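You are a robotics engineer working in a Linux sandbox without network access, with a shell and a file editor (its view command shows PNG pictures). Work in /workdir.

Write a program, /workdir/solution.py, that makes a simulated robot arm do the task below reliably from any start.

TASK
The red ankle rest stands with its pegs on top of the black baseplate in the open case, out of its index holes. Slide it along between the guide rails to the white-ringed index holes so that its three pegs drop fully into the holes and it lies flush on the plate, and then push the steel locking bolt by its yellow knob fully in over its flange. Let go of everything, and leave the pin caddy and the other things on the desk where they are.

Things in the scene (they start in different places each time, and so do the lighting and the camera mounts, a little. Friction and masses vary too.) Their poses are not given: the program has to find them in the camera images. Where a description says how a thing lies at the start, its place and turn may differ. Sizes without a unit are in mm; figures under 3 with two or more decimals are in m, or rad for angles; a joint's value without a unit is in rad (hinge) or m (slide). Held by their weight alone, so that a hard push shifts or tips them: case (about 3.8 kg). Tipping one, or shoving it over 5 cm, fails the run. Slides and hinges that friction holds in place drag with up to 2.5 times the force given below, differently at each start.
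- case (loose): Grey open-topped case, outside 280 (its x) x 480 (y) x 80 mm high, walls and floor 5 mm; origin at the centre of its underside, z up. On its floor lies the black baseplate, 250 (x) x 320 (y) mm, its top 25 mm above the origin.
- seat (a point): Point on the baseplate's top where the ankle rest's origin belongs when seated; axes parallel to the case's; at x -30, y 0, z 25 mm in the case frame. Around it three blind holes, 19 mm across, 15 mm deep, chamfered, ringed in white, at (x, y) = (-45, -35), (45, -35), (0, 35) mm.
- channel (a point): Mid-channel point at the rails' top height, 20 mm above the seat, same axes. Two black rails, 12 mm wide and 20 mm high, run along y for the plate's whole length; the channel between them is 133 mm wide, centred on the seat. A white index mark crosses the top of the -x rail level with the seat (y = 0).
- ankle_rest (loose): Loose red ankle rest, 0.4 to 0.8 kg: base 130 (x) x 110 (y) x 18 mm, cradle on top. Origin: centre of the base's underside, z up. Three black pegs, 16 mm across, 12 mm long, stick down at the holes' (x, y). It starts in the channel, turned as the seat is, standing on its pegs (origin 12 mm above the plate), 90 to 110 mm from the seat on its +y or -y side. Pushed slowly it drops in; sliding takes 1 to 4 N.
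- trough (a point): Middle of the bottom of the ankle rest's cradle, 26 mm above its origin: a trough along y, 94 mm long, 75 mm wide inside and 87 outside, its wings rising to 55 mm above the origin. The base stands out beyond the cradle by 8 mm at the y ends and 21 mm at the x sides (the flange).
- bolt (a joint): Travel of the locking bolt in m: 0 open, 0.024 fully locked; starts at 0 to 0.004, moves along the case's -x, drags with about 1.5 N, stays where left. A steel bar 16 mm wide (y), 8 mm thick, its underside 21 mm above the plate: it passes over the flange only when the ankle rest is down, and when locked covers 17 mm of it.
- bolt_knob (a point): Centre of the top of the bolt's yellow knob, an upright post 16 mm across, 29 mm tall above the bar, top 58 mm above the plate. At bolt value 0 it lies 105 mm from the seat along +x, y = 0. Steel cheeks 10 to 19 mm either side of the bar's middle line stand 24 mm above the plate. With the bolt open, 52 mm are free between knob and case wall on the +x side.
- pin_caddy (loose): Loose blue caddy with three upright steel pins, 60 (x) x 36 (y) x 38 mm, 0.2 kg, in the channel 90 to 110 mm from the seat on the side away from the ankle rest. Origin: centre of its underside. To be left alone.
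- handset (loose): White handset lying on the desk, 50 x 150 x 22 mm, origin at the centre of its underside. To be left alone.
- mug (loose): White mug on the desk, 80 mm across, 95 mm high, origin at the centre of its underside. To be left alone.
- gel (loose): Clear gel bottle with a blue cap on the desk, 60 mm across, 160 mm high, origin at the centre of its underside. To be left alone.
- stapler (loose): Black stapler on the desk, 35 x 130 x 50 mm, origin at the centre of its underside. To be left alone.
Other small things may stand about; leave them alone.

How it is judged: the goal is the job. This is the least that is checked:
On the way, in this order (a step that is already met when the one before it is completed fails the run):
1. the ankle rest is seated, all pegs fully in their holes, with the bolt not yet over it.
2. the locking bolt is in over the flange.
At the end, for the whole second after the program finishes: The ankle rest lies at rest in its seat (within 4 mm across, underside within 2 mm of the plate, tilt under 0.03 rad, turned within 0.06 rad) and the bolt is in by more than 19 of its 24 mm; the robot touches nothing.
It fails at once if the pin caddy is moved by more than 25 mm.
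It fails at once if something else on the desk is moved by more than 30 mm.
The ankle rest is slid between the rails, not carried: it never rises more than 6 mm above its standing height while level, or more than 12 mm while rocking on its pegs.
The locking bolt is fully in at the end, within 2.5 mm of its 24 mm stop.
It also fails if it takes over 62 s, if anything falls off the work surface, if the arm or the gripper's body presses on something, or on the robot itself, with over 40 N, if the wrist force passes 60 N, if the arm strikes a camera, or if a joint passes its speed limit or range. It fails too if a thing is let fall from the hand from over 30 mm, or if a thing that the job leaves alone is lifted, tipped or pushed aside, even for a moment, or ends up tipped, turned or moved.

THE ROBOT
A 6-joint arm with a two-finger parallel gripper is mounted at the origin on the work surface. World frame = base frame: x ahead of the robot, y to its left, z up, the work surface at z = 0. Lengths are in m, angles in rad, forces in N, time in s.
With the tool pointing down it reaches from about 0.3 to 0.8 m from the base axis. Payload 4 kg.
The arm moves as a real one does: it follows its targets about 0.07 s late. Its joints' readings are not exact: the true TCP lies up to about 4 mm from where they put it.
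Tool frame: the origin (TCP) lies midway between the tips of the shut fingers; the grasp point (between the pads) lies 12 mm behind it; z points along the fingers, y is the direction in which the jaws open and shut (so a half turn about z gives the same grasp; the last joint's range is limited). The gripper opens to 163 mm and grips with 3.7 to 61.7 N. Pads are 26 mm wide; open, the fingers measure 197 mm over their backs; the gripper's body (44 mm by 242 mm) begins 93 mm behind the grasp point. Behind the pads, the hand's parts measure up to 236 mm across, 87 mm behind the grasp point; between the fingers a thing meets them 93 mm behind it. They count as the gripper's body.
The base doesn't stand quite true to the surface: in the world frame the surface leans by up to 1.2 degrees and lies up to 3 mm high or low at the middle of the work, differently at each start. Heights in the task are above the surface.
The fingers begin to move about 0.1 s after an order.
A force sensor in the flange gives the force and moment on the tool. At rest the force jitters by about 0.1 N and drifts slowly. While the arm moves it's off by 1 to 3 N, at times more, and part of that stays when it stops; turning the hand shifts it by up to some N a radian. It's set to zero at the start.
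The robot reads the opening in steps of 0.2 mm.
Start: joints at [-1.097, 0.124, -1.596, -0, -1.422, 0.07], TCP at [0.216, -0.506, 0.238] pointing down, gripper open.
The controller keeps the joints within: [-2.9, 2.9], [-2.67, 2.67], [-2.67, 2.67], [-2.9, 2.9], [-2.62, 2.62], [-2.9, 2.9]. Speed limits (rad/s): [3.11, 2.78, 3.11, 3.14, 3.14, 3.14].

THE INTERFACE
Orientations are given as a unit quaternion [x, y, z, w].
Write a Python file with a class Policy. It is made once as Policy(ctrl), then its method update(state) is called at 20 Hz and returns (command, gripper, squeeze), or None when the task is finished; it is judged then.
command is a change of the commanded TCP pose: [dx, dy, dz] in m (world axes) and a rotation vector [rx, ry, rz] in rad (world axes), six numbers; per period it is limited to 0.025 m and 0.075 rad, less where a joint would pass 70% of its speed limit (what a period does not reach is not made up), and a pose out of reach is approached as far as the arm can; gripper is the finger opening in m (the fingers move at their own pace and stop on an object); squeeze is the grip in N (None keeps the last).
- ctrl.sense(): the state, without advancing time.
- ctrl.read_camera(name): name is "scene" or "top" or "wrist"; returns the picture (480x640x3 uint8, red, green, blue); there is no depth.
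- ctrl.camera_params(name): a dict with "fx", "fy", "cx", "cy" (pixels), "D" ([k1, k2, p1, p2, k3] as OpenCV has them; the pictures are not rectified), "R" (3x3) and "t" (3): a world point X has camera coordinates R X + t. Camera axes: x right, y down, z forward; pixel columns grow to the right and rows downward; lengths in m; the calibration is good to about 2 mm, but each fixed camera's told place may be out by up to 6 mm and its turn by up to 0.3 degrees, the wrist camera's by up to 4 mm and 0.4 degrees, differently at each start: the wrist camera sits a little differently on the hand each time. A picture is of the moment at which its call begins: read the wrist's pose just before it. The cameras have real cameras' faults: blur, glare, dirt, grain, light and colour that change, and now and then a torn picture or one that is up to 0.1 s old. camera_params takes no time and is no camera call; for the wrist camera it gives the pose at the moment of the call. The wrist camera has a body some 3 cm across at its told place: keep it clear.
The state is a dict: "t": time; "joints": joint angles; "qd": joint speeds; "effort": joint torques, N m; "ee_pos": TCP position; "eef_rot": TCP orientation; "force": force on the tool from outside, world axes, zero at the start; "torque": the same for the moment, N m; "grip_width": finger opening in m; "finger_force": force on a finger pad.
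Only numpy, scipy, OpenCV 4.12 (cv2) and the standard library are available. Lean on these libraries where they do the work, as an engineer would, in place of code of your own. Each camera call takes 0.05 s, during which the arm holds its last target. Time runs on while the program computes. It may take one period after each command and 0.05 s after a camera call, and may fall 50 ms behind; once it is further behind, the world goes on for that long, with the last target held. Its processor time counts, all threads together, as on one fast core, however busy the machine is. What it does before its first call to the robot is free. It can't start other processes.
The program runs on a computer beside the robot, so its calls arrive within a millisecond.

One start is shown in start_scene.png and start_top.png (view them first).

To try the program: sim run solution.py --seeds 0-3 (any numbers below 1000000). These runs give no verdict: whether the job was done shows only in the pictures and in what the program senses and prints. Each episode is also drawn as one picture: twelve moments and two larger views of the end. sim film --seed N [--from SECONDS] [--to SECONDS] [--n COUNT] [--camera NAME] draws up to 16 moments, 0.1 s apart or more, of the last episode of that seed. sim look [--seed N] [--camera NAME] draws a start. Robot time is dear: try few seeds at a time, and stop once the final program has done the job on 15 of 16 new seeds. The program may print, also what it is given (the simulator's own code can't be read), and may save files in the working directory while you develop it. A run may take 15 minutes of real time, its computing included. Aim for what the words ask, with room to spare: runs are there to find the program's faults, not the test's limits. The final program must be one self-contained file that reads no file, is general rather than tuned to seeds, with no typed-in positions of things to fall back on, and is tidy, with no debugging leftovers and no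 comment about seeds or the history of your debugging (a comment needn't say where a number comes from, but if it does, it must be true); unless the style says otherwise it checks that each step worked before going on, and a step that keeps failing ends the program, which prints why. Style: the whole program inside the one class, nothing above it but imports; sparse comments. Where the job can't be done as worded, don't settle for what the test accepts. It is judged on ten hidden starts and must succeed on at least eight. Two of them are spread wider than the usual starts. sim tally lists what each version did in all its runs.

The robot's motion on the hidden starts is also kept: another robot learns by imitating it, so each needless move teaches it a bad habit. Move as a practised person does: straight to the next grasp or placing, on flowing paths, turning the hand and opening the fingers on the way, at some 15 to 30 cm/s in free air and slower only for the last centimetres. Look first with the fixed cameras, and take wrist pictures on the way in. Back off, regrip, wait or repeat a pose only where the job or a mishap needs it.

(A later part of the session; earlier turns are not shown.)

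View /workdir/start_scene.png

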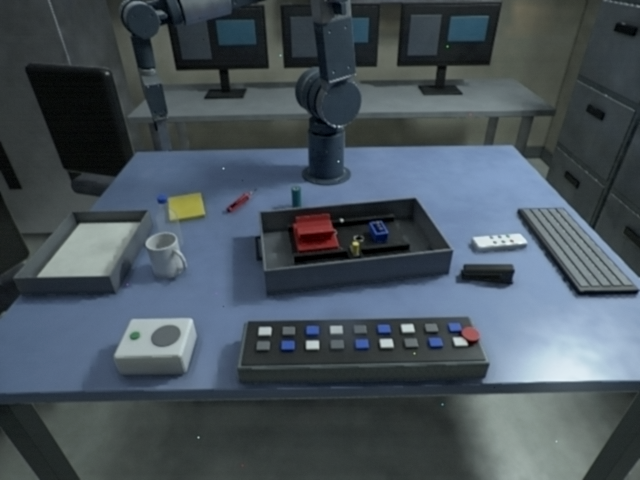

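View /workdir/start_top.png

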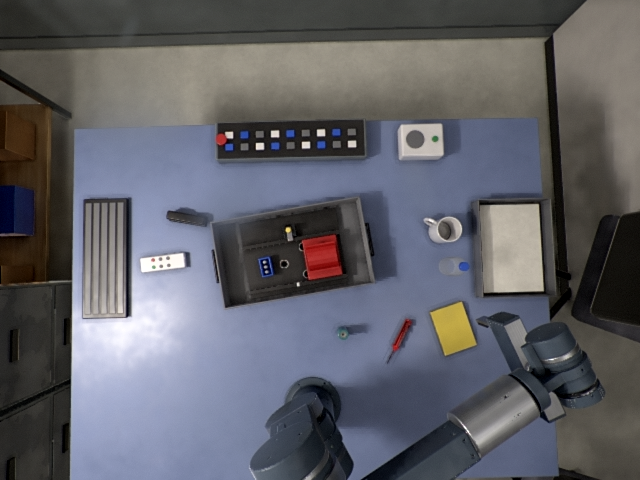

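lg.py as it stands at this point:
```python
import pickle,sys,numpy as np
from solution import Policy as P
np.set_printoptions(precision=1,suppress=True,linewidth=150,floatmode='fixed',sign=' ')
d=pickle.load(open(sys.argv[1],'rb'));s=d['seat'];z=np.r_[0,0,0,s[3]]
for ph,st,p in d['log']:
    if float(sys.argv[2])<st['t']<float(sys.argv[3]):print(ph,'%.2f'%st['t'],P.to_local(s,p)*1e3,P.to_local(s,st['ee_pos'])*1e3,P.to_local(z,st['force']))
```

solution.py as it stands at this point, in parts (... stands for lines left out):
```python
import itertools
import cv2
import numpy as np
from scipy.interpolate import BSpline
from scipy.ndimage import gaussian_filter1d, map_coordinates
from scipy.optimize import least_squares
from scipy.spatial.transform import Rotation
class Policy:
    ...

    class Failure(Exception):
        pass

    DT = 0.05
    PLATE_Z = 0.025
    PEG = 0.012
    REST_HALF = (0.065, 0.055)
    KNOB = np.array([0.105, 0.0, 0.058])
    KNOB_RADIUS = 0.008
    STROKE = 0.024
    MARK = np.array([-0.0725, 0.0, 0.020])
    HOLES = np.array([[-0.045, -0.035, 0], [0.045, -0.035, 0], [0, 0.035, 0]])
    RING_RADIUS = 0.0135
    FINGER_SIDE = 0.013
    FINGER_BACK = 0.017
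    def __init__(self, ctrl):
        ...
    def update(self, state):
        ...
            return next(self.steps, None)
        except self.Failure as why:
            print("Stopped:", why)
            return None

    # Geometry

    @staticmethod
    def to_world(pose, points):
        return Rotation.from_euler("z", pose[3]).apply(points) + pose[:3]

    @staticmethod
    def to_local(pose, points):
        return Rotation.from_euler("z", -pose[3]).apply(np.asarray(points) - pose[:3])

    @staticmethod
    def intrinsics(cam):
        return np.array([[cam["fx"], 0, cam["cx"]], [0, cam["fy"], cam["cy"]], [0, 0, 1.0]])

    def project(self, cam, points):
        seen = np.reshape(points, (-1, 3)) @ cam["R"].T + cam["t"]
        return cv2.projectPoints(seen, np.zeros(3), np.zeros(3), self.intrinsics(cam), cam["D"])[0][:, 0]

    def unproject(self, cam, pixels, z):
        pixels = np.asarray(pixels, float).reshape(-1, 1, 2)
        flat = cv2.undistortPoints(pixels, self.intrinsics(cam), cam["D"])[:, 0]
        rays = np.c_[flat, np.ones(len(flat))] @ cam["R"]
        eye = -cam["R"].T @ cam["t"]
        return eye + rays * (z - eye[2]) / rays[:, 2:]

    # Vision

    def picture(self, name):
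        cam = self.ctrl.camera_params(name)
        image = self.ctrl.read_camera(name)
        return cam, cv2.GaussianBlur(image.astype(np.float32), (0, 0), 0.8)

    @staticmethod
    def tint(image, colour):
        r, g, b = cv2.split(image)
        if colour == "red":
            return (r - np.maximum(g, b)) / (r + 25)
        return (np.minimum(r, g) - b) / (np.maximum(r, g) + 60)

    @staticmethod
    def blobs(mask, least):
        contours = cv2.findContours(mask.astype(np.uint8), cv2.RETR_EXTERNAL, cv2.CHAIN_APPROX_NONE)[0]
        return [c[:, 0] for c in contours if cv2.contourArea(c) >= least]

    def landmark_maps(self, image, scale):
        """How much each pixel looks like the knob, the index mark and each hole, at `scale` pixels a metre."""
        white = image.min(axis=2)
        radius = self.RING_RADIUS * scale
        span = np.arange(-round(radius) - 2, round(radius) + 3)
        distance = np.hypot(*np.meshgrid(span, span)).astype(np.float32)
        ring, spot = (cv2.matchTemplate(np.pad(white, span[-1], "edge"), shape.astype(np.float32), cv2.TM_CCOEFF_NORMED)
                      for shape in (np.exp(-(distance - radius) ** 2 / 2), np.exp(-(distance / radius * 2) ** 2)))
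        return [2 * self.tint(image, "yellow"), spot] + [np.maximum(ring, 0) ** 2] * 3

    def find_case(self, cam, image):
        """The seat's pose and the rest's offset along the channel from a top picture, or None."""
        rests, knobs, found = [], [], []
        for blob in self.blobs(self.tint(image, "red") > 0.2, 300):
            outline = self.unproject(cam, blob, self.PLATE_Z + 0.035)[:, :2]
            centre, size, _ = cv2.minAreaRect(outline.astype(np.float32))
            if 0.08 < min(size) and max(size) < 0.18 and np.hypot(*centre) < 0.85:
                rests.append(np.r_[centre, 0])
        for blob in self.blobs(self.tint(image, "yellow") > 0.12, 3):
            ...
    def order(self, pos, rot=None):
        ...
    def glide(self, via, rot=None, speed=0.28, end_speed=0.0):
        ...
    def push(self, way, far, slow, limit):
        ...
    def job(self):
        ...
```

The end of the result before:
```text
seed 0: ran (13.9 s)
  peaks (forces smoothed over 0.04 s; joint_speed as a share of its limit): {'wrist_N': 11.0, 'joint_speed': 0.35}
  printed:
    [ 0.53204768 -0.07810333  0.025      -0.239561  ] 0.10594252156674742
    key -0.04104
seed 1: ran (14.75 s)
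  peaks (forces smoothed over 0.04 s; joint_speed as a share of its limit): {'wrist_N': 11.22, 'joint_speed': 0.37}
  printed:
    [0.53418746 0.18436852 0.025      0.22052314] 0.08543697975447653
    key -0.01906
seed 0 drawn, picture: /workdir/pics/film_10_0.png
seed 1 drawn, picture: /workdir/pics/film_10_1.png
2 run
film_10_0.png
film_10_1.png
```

```bash
cd /workdir; python3 lg.py d/a_-0.04104.pkl 3.5 20; cat > mo.py <<'E'
import pickle,sys,numpy as np,cv2
d=pickle.load(open(sys.argv[1],'rb'));T=[]
for n,ph,st,cam,im in d['pics']:
    if n=='wrist':
        im=cv2.resize(im[...,::-1],(400,300));cv2.putText(im,'%s %.2f'%(ph,st['t']),(5,290),0,.6,(0,255,0));T.append(im)
while len(T)%5:T.append(T[0]*0)
cv2.imwrite('t.png',np.vstack([np.hstack(T[i:i+5]) for i in range(0,len(T),5)]))
E
python3 mo.py d/a_-0.04104.pkl
```

View /workdir/t.png

View /workdir/pics/film_10_0.png

```text
go 3.55 [ -0.0 193.9  25.5] [ -1.2 192.7  49.8] [ 6.9 -2.8 -2.6]
go 3.65 [ -0.0 193.9  20.9] [ -2.4 192.1  34.8] [ 4.7 -2.6 -0.8]
go 3.70 [ -0.0 193.9  17.8] [   0.0  193.4   30.0] [ 6.8 -2.0  0.7]
go 3.75 [ -0.0 193.9  16.6] [   1.3  194.0   24.2] [ 6.8 -1.2 -1.2]
go 3.80 [ -0.0 193.9  16.0] [   0.4  193.5   19.4] [ 6.9 -2.2 -0.4]
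push 3.85 [ -0.0 190.9  16.0] [ -0.5 193.0  16.6] [ 6.5 -2.1 -0.6]
push 3.90 [ -0.0 187.9  16.0] [ -0.5 193.0  15.8] [ 6.4 -2.2 -0.7]
push 3.95 [ -0.0 184.9  16.0] [ -0.5 192.5  15.7] [ 6.0 -0.8 -0.5]
push 4.00 [ -0.0 181.9  16.0] [ -0.5 190.4  15.7] [ 5.2 -0.7 -0.3]
push 4.05 [ -0.0 178.9  16.0] [ -0.6 187.2  15.9] [ 6.3 -1.1 -0.3]
push 4.10 [ -0.0 175.9  16.0] [ -0.6 183.6  16.2] [ 6.6 -1.8 -0.3]
push 4.15 [ -0.0 172.9  16.0] [ -0.4 180.1  16.6] [ 6.6 -1.8 -0.5]
push 4.20 [ -0.0 169.9  16.0] [ -0.2 176.8  16.9] [ 6.9 -1.7  0.4]
push 4.25 [ -0.0 166.9  16.0] [   0.1  173.5   17.1] [ 7.0 -2.0  0.4]
push 4.30 [ -0.0 163.9  16.0] [   0.4  170.4   17.2] [ 7.1 -1.2 -0.1]
push 4.35 [ -0.0 160.9  16.0] [   0.5  167.4   17.1] [ 6.4 -0.5 -1.5]
push 4.40 [ -0.0 157.9  16.0] [   0.5  164.3   17.1] [ 5.3  0.7  0.3]
push 4.45 [ -0.0 154.9  16.0] [   0.5  161.3   17.0] [ 6.8  1.1 -0.2]
push 4.50 [ -0.0 151.9  16.0] [   0.5  158.2   17.0] [ 6.6  0.5  0.3]
push 4.55 [ -0.0 148.9  16.0] [   0.5  155.2   17.0] [ 6.8  1.5  0.2]
push 4.60 [ -0.0 145.9  16.0] [   0.4  152.1   16.9] [ 6.7  1.0  0.5]
push 4.65 [ -0.0 142.9  16.0] [   0.4  149.0   16.9] [ 6.6  0.4 -0.1]
push 4.70 [ -0.0 139.9  16.0] [   0.4  146.0   16.9] [ 6.1 -0.1  0.6]
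push 4.75 [ -0.0 136.9  16.0] [   0.3  143.0   16.8] [ 6.3 -0.5  0.6]
push 4.80 [ -0.0 133.9  16.0] [   0.3  139.9   16.8] [ 6.0  0.0 -0.7]
push 4.85 [ -0.0 130.9  16.0] [   0.3  136.9   16.8] [ 6.7 -0.4 -0.7]
push 4.90 [ -0.0 127.9  16.0] [   0.2  133.9   16.7] [ 6.8  0.1 -0.4]
push 4.95 [ -0.0 124.9  16.0] [   0.2  130.9   16.7] [ 6.5  0.6 -1.0]
push 5.00 [ -0.0 121.9  16.0] [   0.2  127.9   16.7] [ 6.7 -0.3 -1.1]
push 5.05 [ -0.0 118.9  16.0] [   0.2  124.9   16.7] [ 6.5 -0.2 -1.2]
push 5.10 [ -0.0 115.9  16.0] [   0.2  121.8   16.7] [ 5.4 -0.1 -2.2]
push 5.15 [ -0.0 112.9  16.0] [   0.1  118.8   16.6] [ 4.9 -1.1 -2.5]
push 5.20 [ -0.0 109.9  16.0] [   0.1  115.8   16.6] [ 6.3 -1.2 -2.2]
push 5.25 [ -0.0 106.9  16.0] [   0.2  112.9   16.7] [ 6.6 -1.6 -1.2]
push 5.30 [ -0.0 103.9  16.0] [   0.2  109.9   16.7] [ 7.1 -0.0 -2.2]
push 5.35 [ -0.0 100.9  16.0] [   0.2  106.9   16.7] [ 6.3  0.4 -1.0]
push 5.40 [-0.0 97.9 16.0] [   0.3  103.9   16.8] [ 5.7  0.5 -2.5]
push 5.45 [-0.0 95.0 16.0] [   0.3  100.9   16.8] [ 6.1 -0.4 -1.2]
push 5.50 [-0.0 92.4 16.0] [  0.3  97.9  16.8] [ 5.9 -0.8 -1.8]
push 5.55 [-0.0 90.2 16.0] [  0.3  95.0  16.8] [ 6.4  0.1 -0.6]
push 5.60 [-0.0 88.4 16.0] [  0.3  92.2  16.8] [ 5.9 -0.3 -1.3]
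push 5.65 [-0.0 86.8 16.0] [  0.3  89.9  16.8] [ 5.7 -0.4 -1.1]
push 5.70 [-0.0 85.5 16.0] [  0.3  88.0  16.9] [ 6.4 -0.7 -1.6]
push 5.75 [-0.0 84.4 16.0] [  0.3  86.4  16.9] [ 6.9 -0.6 -1.4]
push 5.80 [-0.0 83.4 16.0] [  0.3  85.1  16.9] [ 6.5 -0.0 -1.6]
push 5.85 [-0.0 82.6 16.0] [  0.3  84.1  16.8] [ 6.5  0.1 -1.7]
push 5.90 [-0.0 81.9 16.0] [  0.4  83.1  16.8] [ 6.6 -0.5 -1.0]
push 5.95 [-0.0 81.3 16.0] [  0.4  82.4  16.8] [ 7.1 -0.0 -1.3]
push 6.00 [-0.0 80.7 16.0] [  0.3  81.7  16.8] [ 7.0  0.5 -1.1]
push 6.05 [-0.0 80.1 16.0] [  0.3  81.1  16.8] [ 6.3  0.1 -1.3]
push 6.10 [-0.0 79.5 16.0] [  0.3  80.5  16.8] [ 6.4  0.8 -1.5]
push 6.15 [-0.0 78.9 16.0] [  0.3  79.9  16.8] [ 6.4  0.4 -1.6]
push 6.20 [-0.0 78.3 16.0] [  0.3  79.3  16.8] [ 6.6  0.3 -1.5]
push 6.25 [-0.0 77.7 16.0] [  0.3  78.7  16.8] [ 6.3 -0.1 -1.7]
push 6.30 [-0.0 77.1 16.0] [  0.3  78.1  16.8] [ 6.2 -0.2 -1.9]
push 6.35 [-0.0 76.5 16.0] [  0.3  77.5  16.8] [ 6.5  0.3 -1.5]
push 6.40 [-0.0 75.9 16.0] [  0.3  76.9  16.8] [ 6.5  0.0 -2.0]
push 6.45 [-0.0 75.3 16.0] [  0.3  76.2  16.8] [ 6.4  0.3 -1.8]
push 6.50 [-0.0 74.7 16.0] [  0.3  75.6  16.8] [ 6.0  0.1 -1.6]
push 6.55 [-0.0 74.1 16.0] [  0.3  75.0  16.8] [ 6.1 -0.4 -1.7]
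push 6.60 [-0.0 73.5 16.0] [  0.3  74.4  16.8] [ 6.3 -0.2 -1.7]
push 6.65 [-0.0 72.9 16.0] [  0.3  73.8  16.8] [ 6.5  0.1 -1.8]
push 6.70 [-0.0 72.3 16.0] [  0.3  73.2  16.8] [ 6.8  0.5 -1.5]
push 6.75 [-0.0 71.7 16.0] [  0.3  72.6  16.8] [ 6.3  0.3 -1.5]
push 6.80 [-0.0 71.1 16.0] [  0.3  72.0  16.8] [ 5.9  0.1 -1.8]
push 6.85 [-0.0 70.5 16.0] [  0.3  71.4  16.8] [ 6.5  0.3 -1.6]
push 6.90 [-0.0 69.9 16.0] [  0.3  70.8  16.8] [ 5.7  0.1 -1.0]
push 6.95 [-0.0 69.3 16.0] [  0.3  70.2  16.8] [ 5.8  0.3 -1.3]
push 7.00 [-0.0 68.7 16.0] [  0.3  69.6  16.8] [ 5.8  0.4 -1.6]
push 7.05 [-0.0 68.1 16.0] [  0.3  69.0  16.8] [ 6.1 -0.4 -1.5]
push 7.10 [-0.0 67.5 16.0] [  0.3  68.4  16.8] [ 5.9  0.5 -1.5]
push 7.15 [-0.0 66.9 16.0] [  0.3  67.8  16.8] [ 6.0  0.4 -1.3]
push 7.20 [-0.0 66.3 16.0] [  0.3  67.2  16.8] [ 6.0  0.5 -1.6]
push 7.25 [-0.0 65.7 16.0] [  0.3  66.6  16.8] [ 6.1  0.4 -2.2]
push 7.30 [-0.0 65.1 16.0] [  0.4  65.9  16.9] [ 6.5 -1.4 -0.6]
push 7.35 [-0.0 64.5 16.0] [  0.4  65.2  16.9] [ 6.8 -1.3 -0.0]
push 7.40 [-0.0 63.9 16.0] [  0.4  64.5  17.0] [ 6.4 -1.5  0.1]
push 7.45 [-0.0 63.3 16.0] [  0.4  63.9  17.0] [ 6.6 -1.4 -0.5]
push 7.50 [-0.0 62.7 16.0] [  0.5  63.4  17.0] [ 6.8 -1.5 -0.3]
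push 7.55 [-0.0 62.1 16.0] [  0.5  62.8  16.9] [ 6.9 -1.1 -0.3]
push 7.60 [-0.0 61.5 16.0] [  0.4  62.2  16.9] [ 6.8 -1.1 -0.6]
push 7.65 [-0.0 60.9 16.0] [  0.4  61.6  16.9] [ 6.3  2.4 -0.4]
push 7.70 [-0.0 60.3 16.0] [  0.7  61.4  16.9] [ 7.1  5.8 -2.2]
go2 7.75 [-0.0 61.0 16.2] [  0.9  61.2  17.0] [ 6.0 10.8 -1.7]
go2 7.80 [-0.0 64.8 20.8] [  0.9  60.9  17.0] [ 6.9  8.0 -2.4]
go2 7.90 [-0.0 66.3 25.8] [  0.9  60.9  17.1] [ 6.5  6.8 -3.1]
go2 7.95 [-0.0 67.4 32.4] [-0.2 61.3 18.1] [ 6.7 -1.4 -1.1]
go2 8.00 [-0.0 68.1 40.7] [-2.5 62.0 21.3] [ 5.2 -2.3 -1.5]
go2 8.05 [-0.0 68.3 48.8] [-3.1 63.2 27.3] [ 5.7 -0.9 -2.6]
go2 8.10 [  0.3  68.2  55.4] [-2.4 64.6 36.0] [ 6.3 -1.2 -0.4]
go2 8.15 [  4.4  66.2  66.6] [-0.9 65.6 45.9] [ 5.1 -3.0 -0.5]
go2 8.25 [  8.6  64.1  71.5] [  3.1  67.0  61.0] [ 7.3 -2.6 -0.2]
go2 8.30 [ 14.5  61.2  76.2] [  3.2  66.6  66.2] [ 5.8 -1.6 -0.5]
go2 8.35 [ 22.2  57.4  80.3] [  6.3  65.3  72.7] [ 4.4 -3.2  0.7]
go2 8.40 [ 31.7  52.8  83.7] [ 12.8  63.4  79.2] [ 5.4 -1.4  1.5]
go2 8.45 [ 42.7  47.4  86.5] [ 20.8  60.3  84.6] [ 4.1 -1.6  0.9]
go2 8.50 [ 64.1  36.8  89.4] [ 30.0  56.1  88.9] [ 5.3 -0.7  0.2]
go2 8.60 [ 80.0  29.0  90.4] [ 48.2  48.1  92.3] [ 6.1 -0.6 -1.4]
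go2 8.65 [ 92.1  23.0  89.9] [ 57.0  41.7  93.1] [ 3.7 -3.9 -2.4]
go2 8.70 [ 102.9   17.8   88.3] [ 72.9  33.5  95.1] [ 5.7 -3.9  1.4]
go2 8.75 [ 112.0   13.2   85.5] [ 90.5  26.2  95.7] [ 9.6 -1.0  1.6]
go2 8.80 [ 119.6    9.5   81.8] [ 104.4   20.2   93.8] [ 8.6 -1.3 -0.1]
go2 8.85 [ 130.5    4.2   72.0] [ 114.2   15.1   90.1] [ 5.8 -1.7 -0.9]
go2 8.95 [ 134.2    2.3   65.7] [ 123.7    9.1   81.4] [ 4.2 -2.6 -0.2]
go2 9.00 [ 136.9    1.0   58.7] [ 126.8    6.5   77.0] [ 5.0 -3.0  1.6]
go2 9.05 [ 138.2    0.4   52.5] [ 132.5    3.8   71.2] [ 5.7 -3.5  0.8]
go2 9.10 [ 138.8    0.1   47.7] [ 137.0    2.1   64.1] [ 6.5 -2.6  0.0]
go2 9.15 [ 139.0    0.0   44.4] [ 138.8    1.1   56.4] [ 7.8 -1.6  0.1]
go2 9.20 [ 139.0    0.0   42.0] [ 139.4    0.6   50.2] [ 7.2 -2.8 -0.9]
bolt 9.30 [ 136.0    0.0   42.0] [ 139.0    0.4   44.8] [ 6.1 -1.9 -0.1]
bolt 9.35 [ 133.5    0.0   42.0] [ 139.2    0.4   44.1] [ 7.5 -1.4  0.2]
bolt 9.40 [ 131.3    0.0   42.0] [ 138.2    0.3   43.1] [ 6.7 -1.8  0.4]
bolt 9.45 [ 129.4    0.0   42.0] [135.2  -0.1  42.4] [ 6.6 -1.6  0.2]
bolt 9.50 [ 127.9    0.0   42.0] [131.7  -0.6  42.2] [ 6.0 -1.7 -0.7]
bolt 9.55 [ 126.5    0.0   42.0] [129.1  -0.9  42.7] [ 6.4 -1.8 -0.8]
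bolt 9.60 [ 125.4    0.0   42.0] [127.6  -1.1  43.5] [ 6.9 -2.2  0.7]
bolt 9.65 [ 124.4    0.0   42.0] [126.7  -1.3  44.1] [ 6.8 -2.5  0.2]
bolt 9.70 [ 123.6    0.0   42.0] [126.1  -1.3  44.4] [ 7.5 -2.0 -0.4]
bolt 9.75 [ 122.9    0.0   42.0] [126.0  -1.4  44.3] [ 9.7 -1.9  0.9]
bolt 9.80 [ 122.3    0.0   42.0] [125.5  -1.4  44.2] [ 9.8 -0.9  2.8]
bolt 9.85 [ 121.7    0.0   42.0] [124.7  -1.5  44.0] [ 9.9 -0.8  3.4]
bolt 9.90 [ 121.1    0.0   42.0] [123.9  -1.6  43.7] [ 9.2 -1.0  3.0]
bolt 9.95 [ 120.5    0.0   42.0] [123.1  -1.7  43.4] [ 9.6 -1.1  3.2]
bolt 10.00 [119.9  -0.0  42.0] [122.3  -1.9  43.2] [ 9.6 -1.1  2.8]
bolt 10.05 [119.3  -0.0  42.0] [121.5  -1.8  43.0] [ 9.2 -1.6  2.9]
bolt 10.10 [118.7  -0.0  42.0] [120.7  -1.8  42.9] [ 9.8 -2.7  3.1]
bolt 10.15 [118.1  -0.0  42.0] [120.0  -1.6  42.9] [ 9.8 -2.8  2.1]
bolt 10.20 [117.5  -0.0  42.0] [119.3  -1.5  42.8] [ 9.5 -3.9  1.9]
bolt 10.25 [116.9  -0.0  42.0] [118.6  -1.4  42.8] [ 9.1 -4.1  2.0]
bolt 10.30 [116.3  -0.0  42.0] [117.9  -1.3  42.7] [10.0 -4.8  1.8]
bolt 10.35 [115.7  -0.0  42.0] [117.3  -1.1  42.7] [ 9.9 -5.1  1.2]
bolt 10.40 [115.1  -0.0  42.0] [116.7  -1.0  42.7] [ 9.4 -4.4  1.2]
bolt 10.45 [114.5  -0.0  42.0] [116.1  -0.9  42.6] [ 9.5 -4.0  0.4]
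bolt 10.50 [113.9  -0.0  42.0] [115.5  -0.8  42.6] [ 9.7 -4.2  0.9]
bolt 10.55 [113.3  -0.0  42.0] [114.8  -0.8  42.6] [ 9.7 -4.2  0.5]
bolt 10.60 [112.7  -0.0  42.0] [114.2  -0.7  42.7] [10.0 -4.4  0.5]
bolt 10.65 [112.1  -0.0  42.0] [113.6  -0.7  42.7] [10.1 -4.7  0.4]
bolt 10.70 [111.5  -0.0  42.0] [113.1  -0.7  42.7] [10.3 -4.4  0.3]
bolt 10.75 [110.9  -0.0  42.0] [112.5  -0.7  42.7] [ 9.4 -4.9  0.2]
bolt 10.80 [110.3  -0.0  42.0] [111.9  -0.7  42.7] [ 9.3 -4.9 -0.2]
bolt 10.85 [109.7  -0.0  42.0] [111.3  -0.6  42.7] [ 9.4 -4.7 -0.6]
bolt 10.90 [109.1  -0.0  42.0] [110.7  -0.6  42.7] [ 9.9 -4.5 -0.3]
bolt 10.95 [108.5  -0.0  42.0] [110.1  -0.5  42.7] [ 9.9 -4.5 -0.7]
bolt 11.00 [107.9  -0.0  42.0] [109.5  -0.4  42.7] [ 9.9 -4.0 -1.4]
bolt 11.05 [107.3  -0.0  42.0] [108.9  -0.4  42.7] [10.1 -4.0 -1.1]
bolt 11.10 [106.7  -0.0  42.0] [108.3  -0.4  42.7] [ 9.7 -4.9 -1.4]
bolt 11.15 [106.1  -0.0  42.0] [107.7  -0.4  42.7] [ 9.2 -4.5 -1.6]
bolt 11.20 [105.5  -0.0  42.0] [107.1  -0.4  42.7] [ 9.0 -4.1 -1.8]
bolt 11.25 [104.9  -0.0  42.0] [106.5  -0.4  42.8] [ 9.3 -4.4 -1.6]
bolt 11.30 [104.3  -0.0  42.0] [105.9  -0.4  42.8] [ 9.0 -4.8 -1.5]
bolt 11.35 [103.7  -0.0  42.0] [105.3  -0.4  42.8] [ 8.9 -4.4 -1.8]
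bolt 11.40 [103.1  -0.0  42.0] [104.7  -0.4  42.8] [ 9.2 -4.7 -1.7]
bolt 11.45 [102.5  -0.0  42.0] [104.1  -0.3  42.8] [ 9.3 -4.5 -1.9]
bolt 11.50 [101.9  -0.0  42.0] [103.5  -0.3  42.8] [ 9.3 -4.3 -2.6]
bolt 11.55 [101.3  -0.0  42.0] [102.9  -0.3  42.8] [ 9.5 -3.9 -1.7]
bolt 11.60 [100.7  -0.0  42.0] [102.3  -0.3  42.8] [ 9.2 -4.1 -1.5]
bolt 11.65 [100.1  -0.0  42.0] [102.1  -0.3  42.8] [12.5 -5.0 -2.3]
bolt 11.70 [99.5 -0.0 42.0] [102.0  -0.3  42.9] [14.8 -5.6 -4.6]
out 11.75 [100.2  -0.0  42.3] [101.9  -0.3  43.0] [16.4 -5.3 -5.6]
out 11.80 [101.8  -0.0  43.8] [101.5  -0.3  43.0] [15.8 -2.9 -6.0]
out 11.85 [103.4  -0.0  47.2] [101.3  -0.2  43.0] [12.7 -3.9 -5.8]
out 11.90 [104.8  -0.0  52.3] [101.3  -0.1  43.5] [13.5 -2.5 -6.9]
out 11.95 [107.0  -0.0  67.1] [ 101.3    0.1   45.5] [11.0 -2.0 -4.5]
out 12.05 [107.8  -0.0  76.8] [ 103.3    0.4   52.7] [ 7.0 -1.4 -3.1]
out 12.10 [108.5  -0.0  88.1] [ 102.9    0.4   59.2] [ 5.9 -1.8 -2.9]
out 12.15 [109.0  -0.0  99.8] [ 103.8    0.5   69.6] [ 7.9 -1.8 -1.8]
out 12.20 [109.2  -0.0 110.0] [ 105.9    0.8   81.8] [ 7.2 -2.7  0.9]
out 12.25 [ 109.4    0.0  118.7] [ 107.3    1.0   94.6] [ 6.0  0.1 -0.2]
out 12.30 [109.5  -0.0 131.7] [ 108.4    1.1  106.8] [ 5.8 -1.3 -0.4]
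out 12.40 [ 109.5    0.0  135.9] [ 110.9    1.5  123.1] [ 6.2 -1.4 -1.4]
out 12.45 [109.5  -0.0 138.6] [ 109.0    1.2  128.3] [ 4.3 -1.8  0.3]
out 12.50 [109.5  -0.0 139.7] [ 108.3    1.1  134.1] [ 5.7 -0.5  0.0]
out 12.55 [109.5  -0.0 140.0] [ 109.5    1.3  138.5] [ 6.1 -0.8  1.3]
out 12.60 [109.5  -0.0 140.0] [ 110.3    1.4  140.9] [ 6.9 -0.8  0.8]
```

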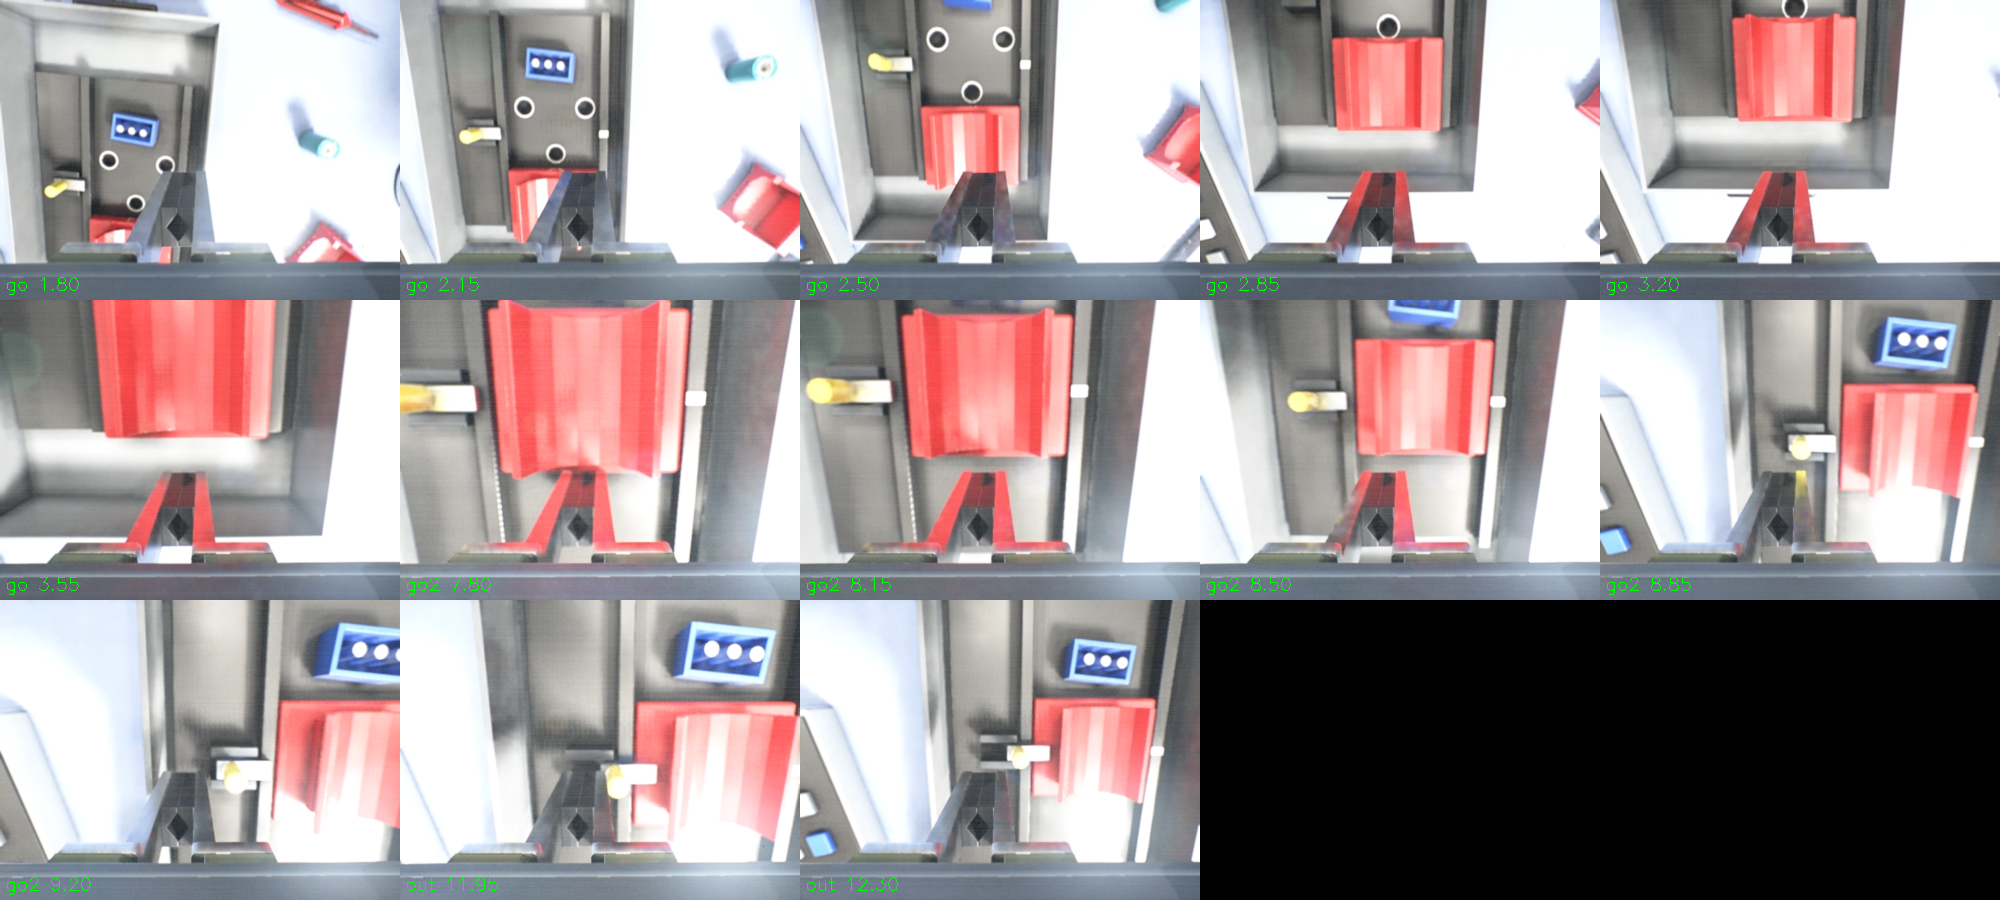

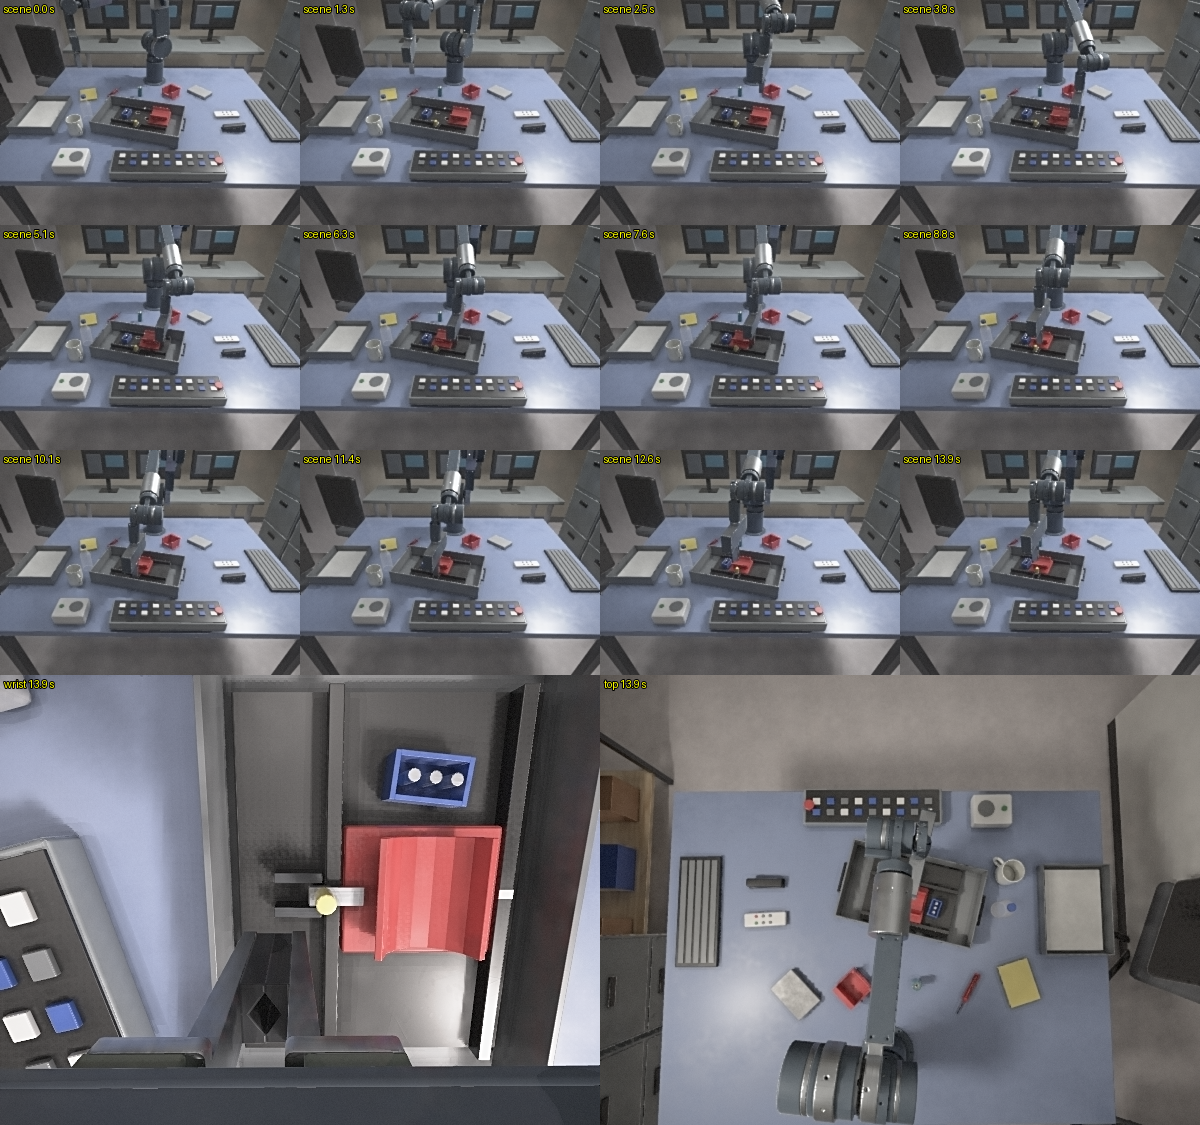

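```bash
cd /workdir; grep -E "^seed|^    -0" o.txt | cut -c1-30 | grep -B1 -E "03368|05493" | grep -oP "seed \K\d+" > ms; for s in $(cat ms); do sim run dev.py --seeds $s; done; python3 mo.py d/a_-0.05493.pkl
python3 - <<'E'
s=open('solution.py').read()
s=s.replace("    # Motion\n",'''    @staticmethod
    def box(half_x, half_y, low, high):
        return np.array(list(itertools.product((-half_x, half_x), (-half_y, half_y), (low, high))))

    def clear_view(self, cam, state, rest):
        """Mask of the wrist picture without its border, the hand and the cradle."""
        mask = np.pad(np.ones((478, 638), np.uint8), 1)
        hand = Rotation.from_quat(state["eef_rot"])
        solids = [hand.apply(self.box(*size)) + state["ee_pos"] for size in self.HAND_BOXES]
        for solid in solids + [self.to_world(rest, self.box(*self.CRADLE))]:
            cv2.fillConvexPoly(mask, cv2.convexHull(self.project(cam, solid).astype(np.int32)), 0)
        return cv2.erode(mask, np.ones((7, 7)))

    def fit_rest(self, cam, image, state, rest):
        """The rest's pose from the outline of its base in a wrist picture, or None."""
        half_x, half_y, _, top = self.BASE
        redness = image[..., 0] - image[..., 1]
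        rest = rest.copy()
        for reach in (0.024, 0.008, 0.004):
            eye = self.to_local(rest, -cam["R"].T @ cam["t"])
            points, normals = [], []
            for sign, u in itertools.product((-1, 1), np.linspace(-0.94, 0.94, 30)):
                points += [[sign * half_x, u * half_y, top], [u * half_x, sign * half_y, top * (sign * eye[1] < half_y)]]
                normals += [[sign, 0, 0], [0, sign, 0]]
            pixels = self.project(cam, self.to_world(rest, points))
            shown = map_coordinates(self.clear_view(cam, state, rest), pixels.T[::-1], order=0) > 0
            if shown.sum() < 20:
                return None
            points, normals = np.array(points)[shown], np.array(normals)[shown]
            offsets = np.arange(-reach, reach, 0.00025)
            across = (self.project(cam, self.to_world(rest, points + 0.001 * normals)) - pixels[shown]) / 0.001
            strips = pixels[shown, None] + across[:, None] * offsets[:, None]
            profiles = map_coordinates(redness, strips.T[::-1], order=1, mode="nearest").T
            fall = -gaussian_filter1d(profiles, 3, order=1, mode="nearest")
            sharp = fall.max(1) > max(1.0, 0.3 * np.median(fall.max(1)))
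            edge = strips[np.arange(len(strips)), fall.argmax(1)][sharp]
            points, normals = points[sharp], normals[sharp]
            if len(points) < 20:
                return None

            def misses(pose):
                seen = self.to_local(pose, self.unproject(cam, edge, pose[2] + points[:, 2:]))
                return ((seen - points) * normals).sum(1)

            fit = least_squares(misses, rest, loss="cauchy", f_scale=reach / 8, x_scale=[1, 1, 1, 15], max_nfev=12, xtol=1e-4)
            rest = fit.x
        good = normals[np.abs(fit.fun) < 0.001]
        self.dbg=((good[:, 0] > 0).sum(), (good[:, 0] < 0).sum(), (good[:, 1] != 0).sum(),len(normals),edge)
        return rest if min((good[:, 0] > 0).sum(), (good[:, 0] < 0).sum(), (good[:, 1] != 0).sum()) >= 6 else None

    # Motion
''')
s=s.replace("    REST_HALF = (0.065, 0.055)\n","""    BASE = (0.065, 0.055, 0.0, 0.018)
    CRADLE = (0.0435, 0.047, 0.018, 0.055)
    HAND_BOXES = ((0.018, 0.022, -0.1, 0.003), (0.026, 0.07, -0.12, -0.095))
""")
open('solution.py','w').write(s)
E
cat > t2.py <<'E'
import pickle,glob,cv2,numpy as np,time
from solution import Policy
P=Policy.__new__(Policy);T=[]
np.set_printoptions(precision=1,suppress=True)
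for f in sorted(glob.glob('d/a_*')):
    d=pickle.load(open(f,'rb'));seat=d['seat'];n,_,_,cam,im=d['pics'][0]
    al=P.find_case(cam,im.astype(np.float32))[2]
    print(f,al,[P.to_local(seat,[l for l in d['log'] if l[0]==k][-1][1]['ee_pos'])*1e3 for k in('push','bolt')])
    for n,ph,st,cam,im in d['pics'][1:]:
        L=P.to_local(seat,st['ee_pos'])
        if ph=='out' or abs(L[0])>.07: continue
        g=np.r_[P.to_world(seat,[0,al,.012] if ph=='go' else [0,0,0]),seat[3]]
        P.dbg=None;t=time.process_time();r=P.fit_rest(cam,im.astype(np.float32),st,g);t=time.process_time()-t
        print(' ',ph,L*1e3,None if r is None else np.r_[P.to_local(seat,r[:3]),r[3]-seat[3]]*1e3,P.dbg and np.array(P.dbg[:4]),round(t,3))
        c=im[...,::-1].copy();c[P.clear_view(cam,st,g if r is None else r)==0]//=2
        if P.dbg:
            for p in P.dbg[4]:cv2.circle(c,tuple(p.round().astype(int)),2,(0,255,0),-1)
        T.append(cv2.resize(c,(400,300)))
while len(T)%5:T.append(T[0]*0)
cv2.imwrite('f.png',np.vstack([np.hstack(T[i:i+5]) for i in range(0,len(T),5)]))
E
OMP_NUM_THREADS=1 python3 t2.py
```

View /workdir/f.png

```text
seed 5: ran (12.5 s)
  peaks (forces smoothed over 0.04 s; joint_speed as a share of its limit): {'wrist_N': 10.1, 'joint_speed': 0.34}
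  printed:
    [ 0.4924182   0.13194235  0.025      -0.10893451] -0.10272287173024036
    key -0.03368
seed 5 drawn, picture: /workdir/pics/film_11_5.png
1 run
seed 6: ran (12.1 s)
  peaks (forces smoothed over 0.04 s; joint_speed as a share of its limit): {'wrist_N': 11.78, 'joint_speed': 0.34}
  printed:
    [ 0.51999275  0.08393536  0.025      -0.05809871] -0.09663527310011619
    key -0.05493
seed 6 drawn, picture: /workdir/pics/film_12_6.png
1 run
d/a_-0.01906.pkl 0.08543697975447653 [array([ 0.1, 53.8, 16.3]), array([104.7,   0.2,  43. ])]
  go [-47.8  94.4 179. ] [ 5.5 79.9 11.2  1.8] [30 25 30 85] 0.022
  go [ -5.9 164.  160.8] [ 5.9 79.9 11.   3.7] [30 30 36 96] 0.016
  go [  2.4 174.4 134.9] [ 6.  79.7 10.7  3.9] [30 30 35 95] 0.016
  go [ -1.7 172.4  46.6] [ 5.9 79.4 10.9  2.1] [26 26 30 82] 0.016
  go2 [ 0.1 53.3 16.4] [  6.1 -12.5  -1.6   4.5] [30 30  6 66] 0.016
  go2 [-1.2 58.5 45.6] [  6.1 -12.6  -1.4   6.4] [30 30  8 68] 0.016
  go2 [30.2 50.7 89.5] [  5.9 -12.6   0.2   6.9] [30 30 10 70] 0.016
d/a_-0.03368.pkl -0.10281780244727104 [array([ -0.1, -66.9,  16.8]), array([106. ,  -0.3,  42.9])]
  go [ -40.3 -277.7  186.8] None None 0.003
  go [  -6.5 -201.5  165.1] None None 0.002
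  go [   2.3 -191.   132. ] None None 3.267
  go [  -1.8 -191.2   44.6] None None 0.002
  go2 [ -0.5 -66.   16.9] None None 0.002
  go2 [  1.4 -70.7  61.8] None [ 3  7 10 21] 0.013
  go2 [ 52.9 -47.3  92.1] None [ 2 19 26 51] 0.015
d/a_-0.04104.pkl 0.10537775491837525 [array([ 0.7, 61.4, 16.9]), array([102. ,  -0.3,  42.9])]
  go [-58.6   7.  192.4] None None 0.008
  go [-30.   99.9 182.4] [ -4.6 106.   19.1   8.4] [27 30 30 91] 0.015
  go [ -4.9 180.5 163.4] [ -3.7 106.1  17.7   2.4] [30 30 10 70] 0.016
  go [  2.7 194.8 137.2] [ -3.6 105.4  16.9   0.5] [30 30 31 95] 0.014
  go [ -1.2 192.7  49.8] None [27 27  2 57] 0.014
  go2 [ 0.9 60.9 17. ] [-5.5 -4.2  4.3 -0. ] [30 30  6 66] 0.016
  go2 [-0.9 65.6 45.9] [-5.4 -4.1  4.2 -0.2] [30 30  6 66] 0.015
  go2 [30.  56.1 88.9] [-4.9 -4.3  5.2  0.8] [30 30  9 69] 0.015
d/a_-0.05493.pkl -0.09650506473144281 [array([  0.3, -65.5,  16.8]), array([109.1,  -0.2,  43. ])]
  go [ -45.2 -251.4  184.4] None None 0.001
  go [  -4.3 -188.8  160.2] None None 0.007
  go [   1.9 -185.5  120.9] None None 0.001
  go [  -2.3 -185.2   34.2] None None 0.001
  go2 [ -2.8 -69.5  27.7] None None 0.001
  go2 [ 14.7 -67.   80.8] None None 3.801
/workdir/solution.py:141: RuntimeWarning: invalid value encountered in cast
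  cv2.fillConvexPoly(mask, cv2.convexHull(self.project(cam, solid).astype(np.int32)), 0)
```

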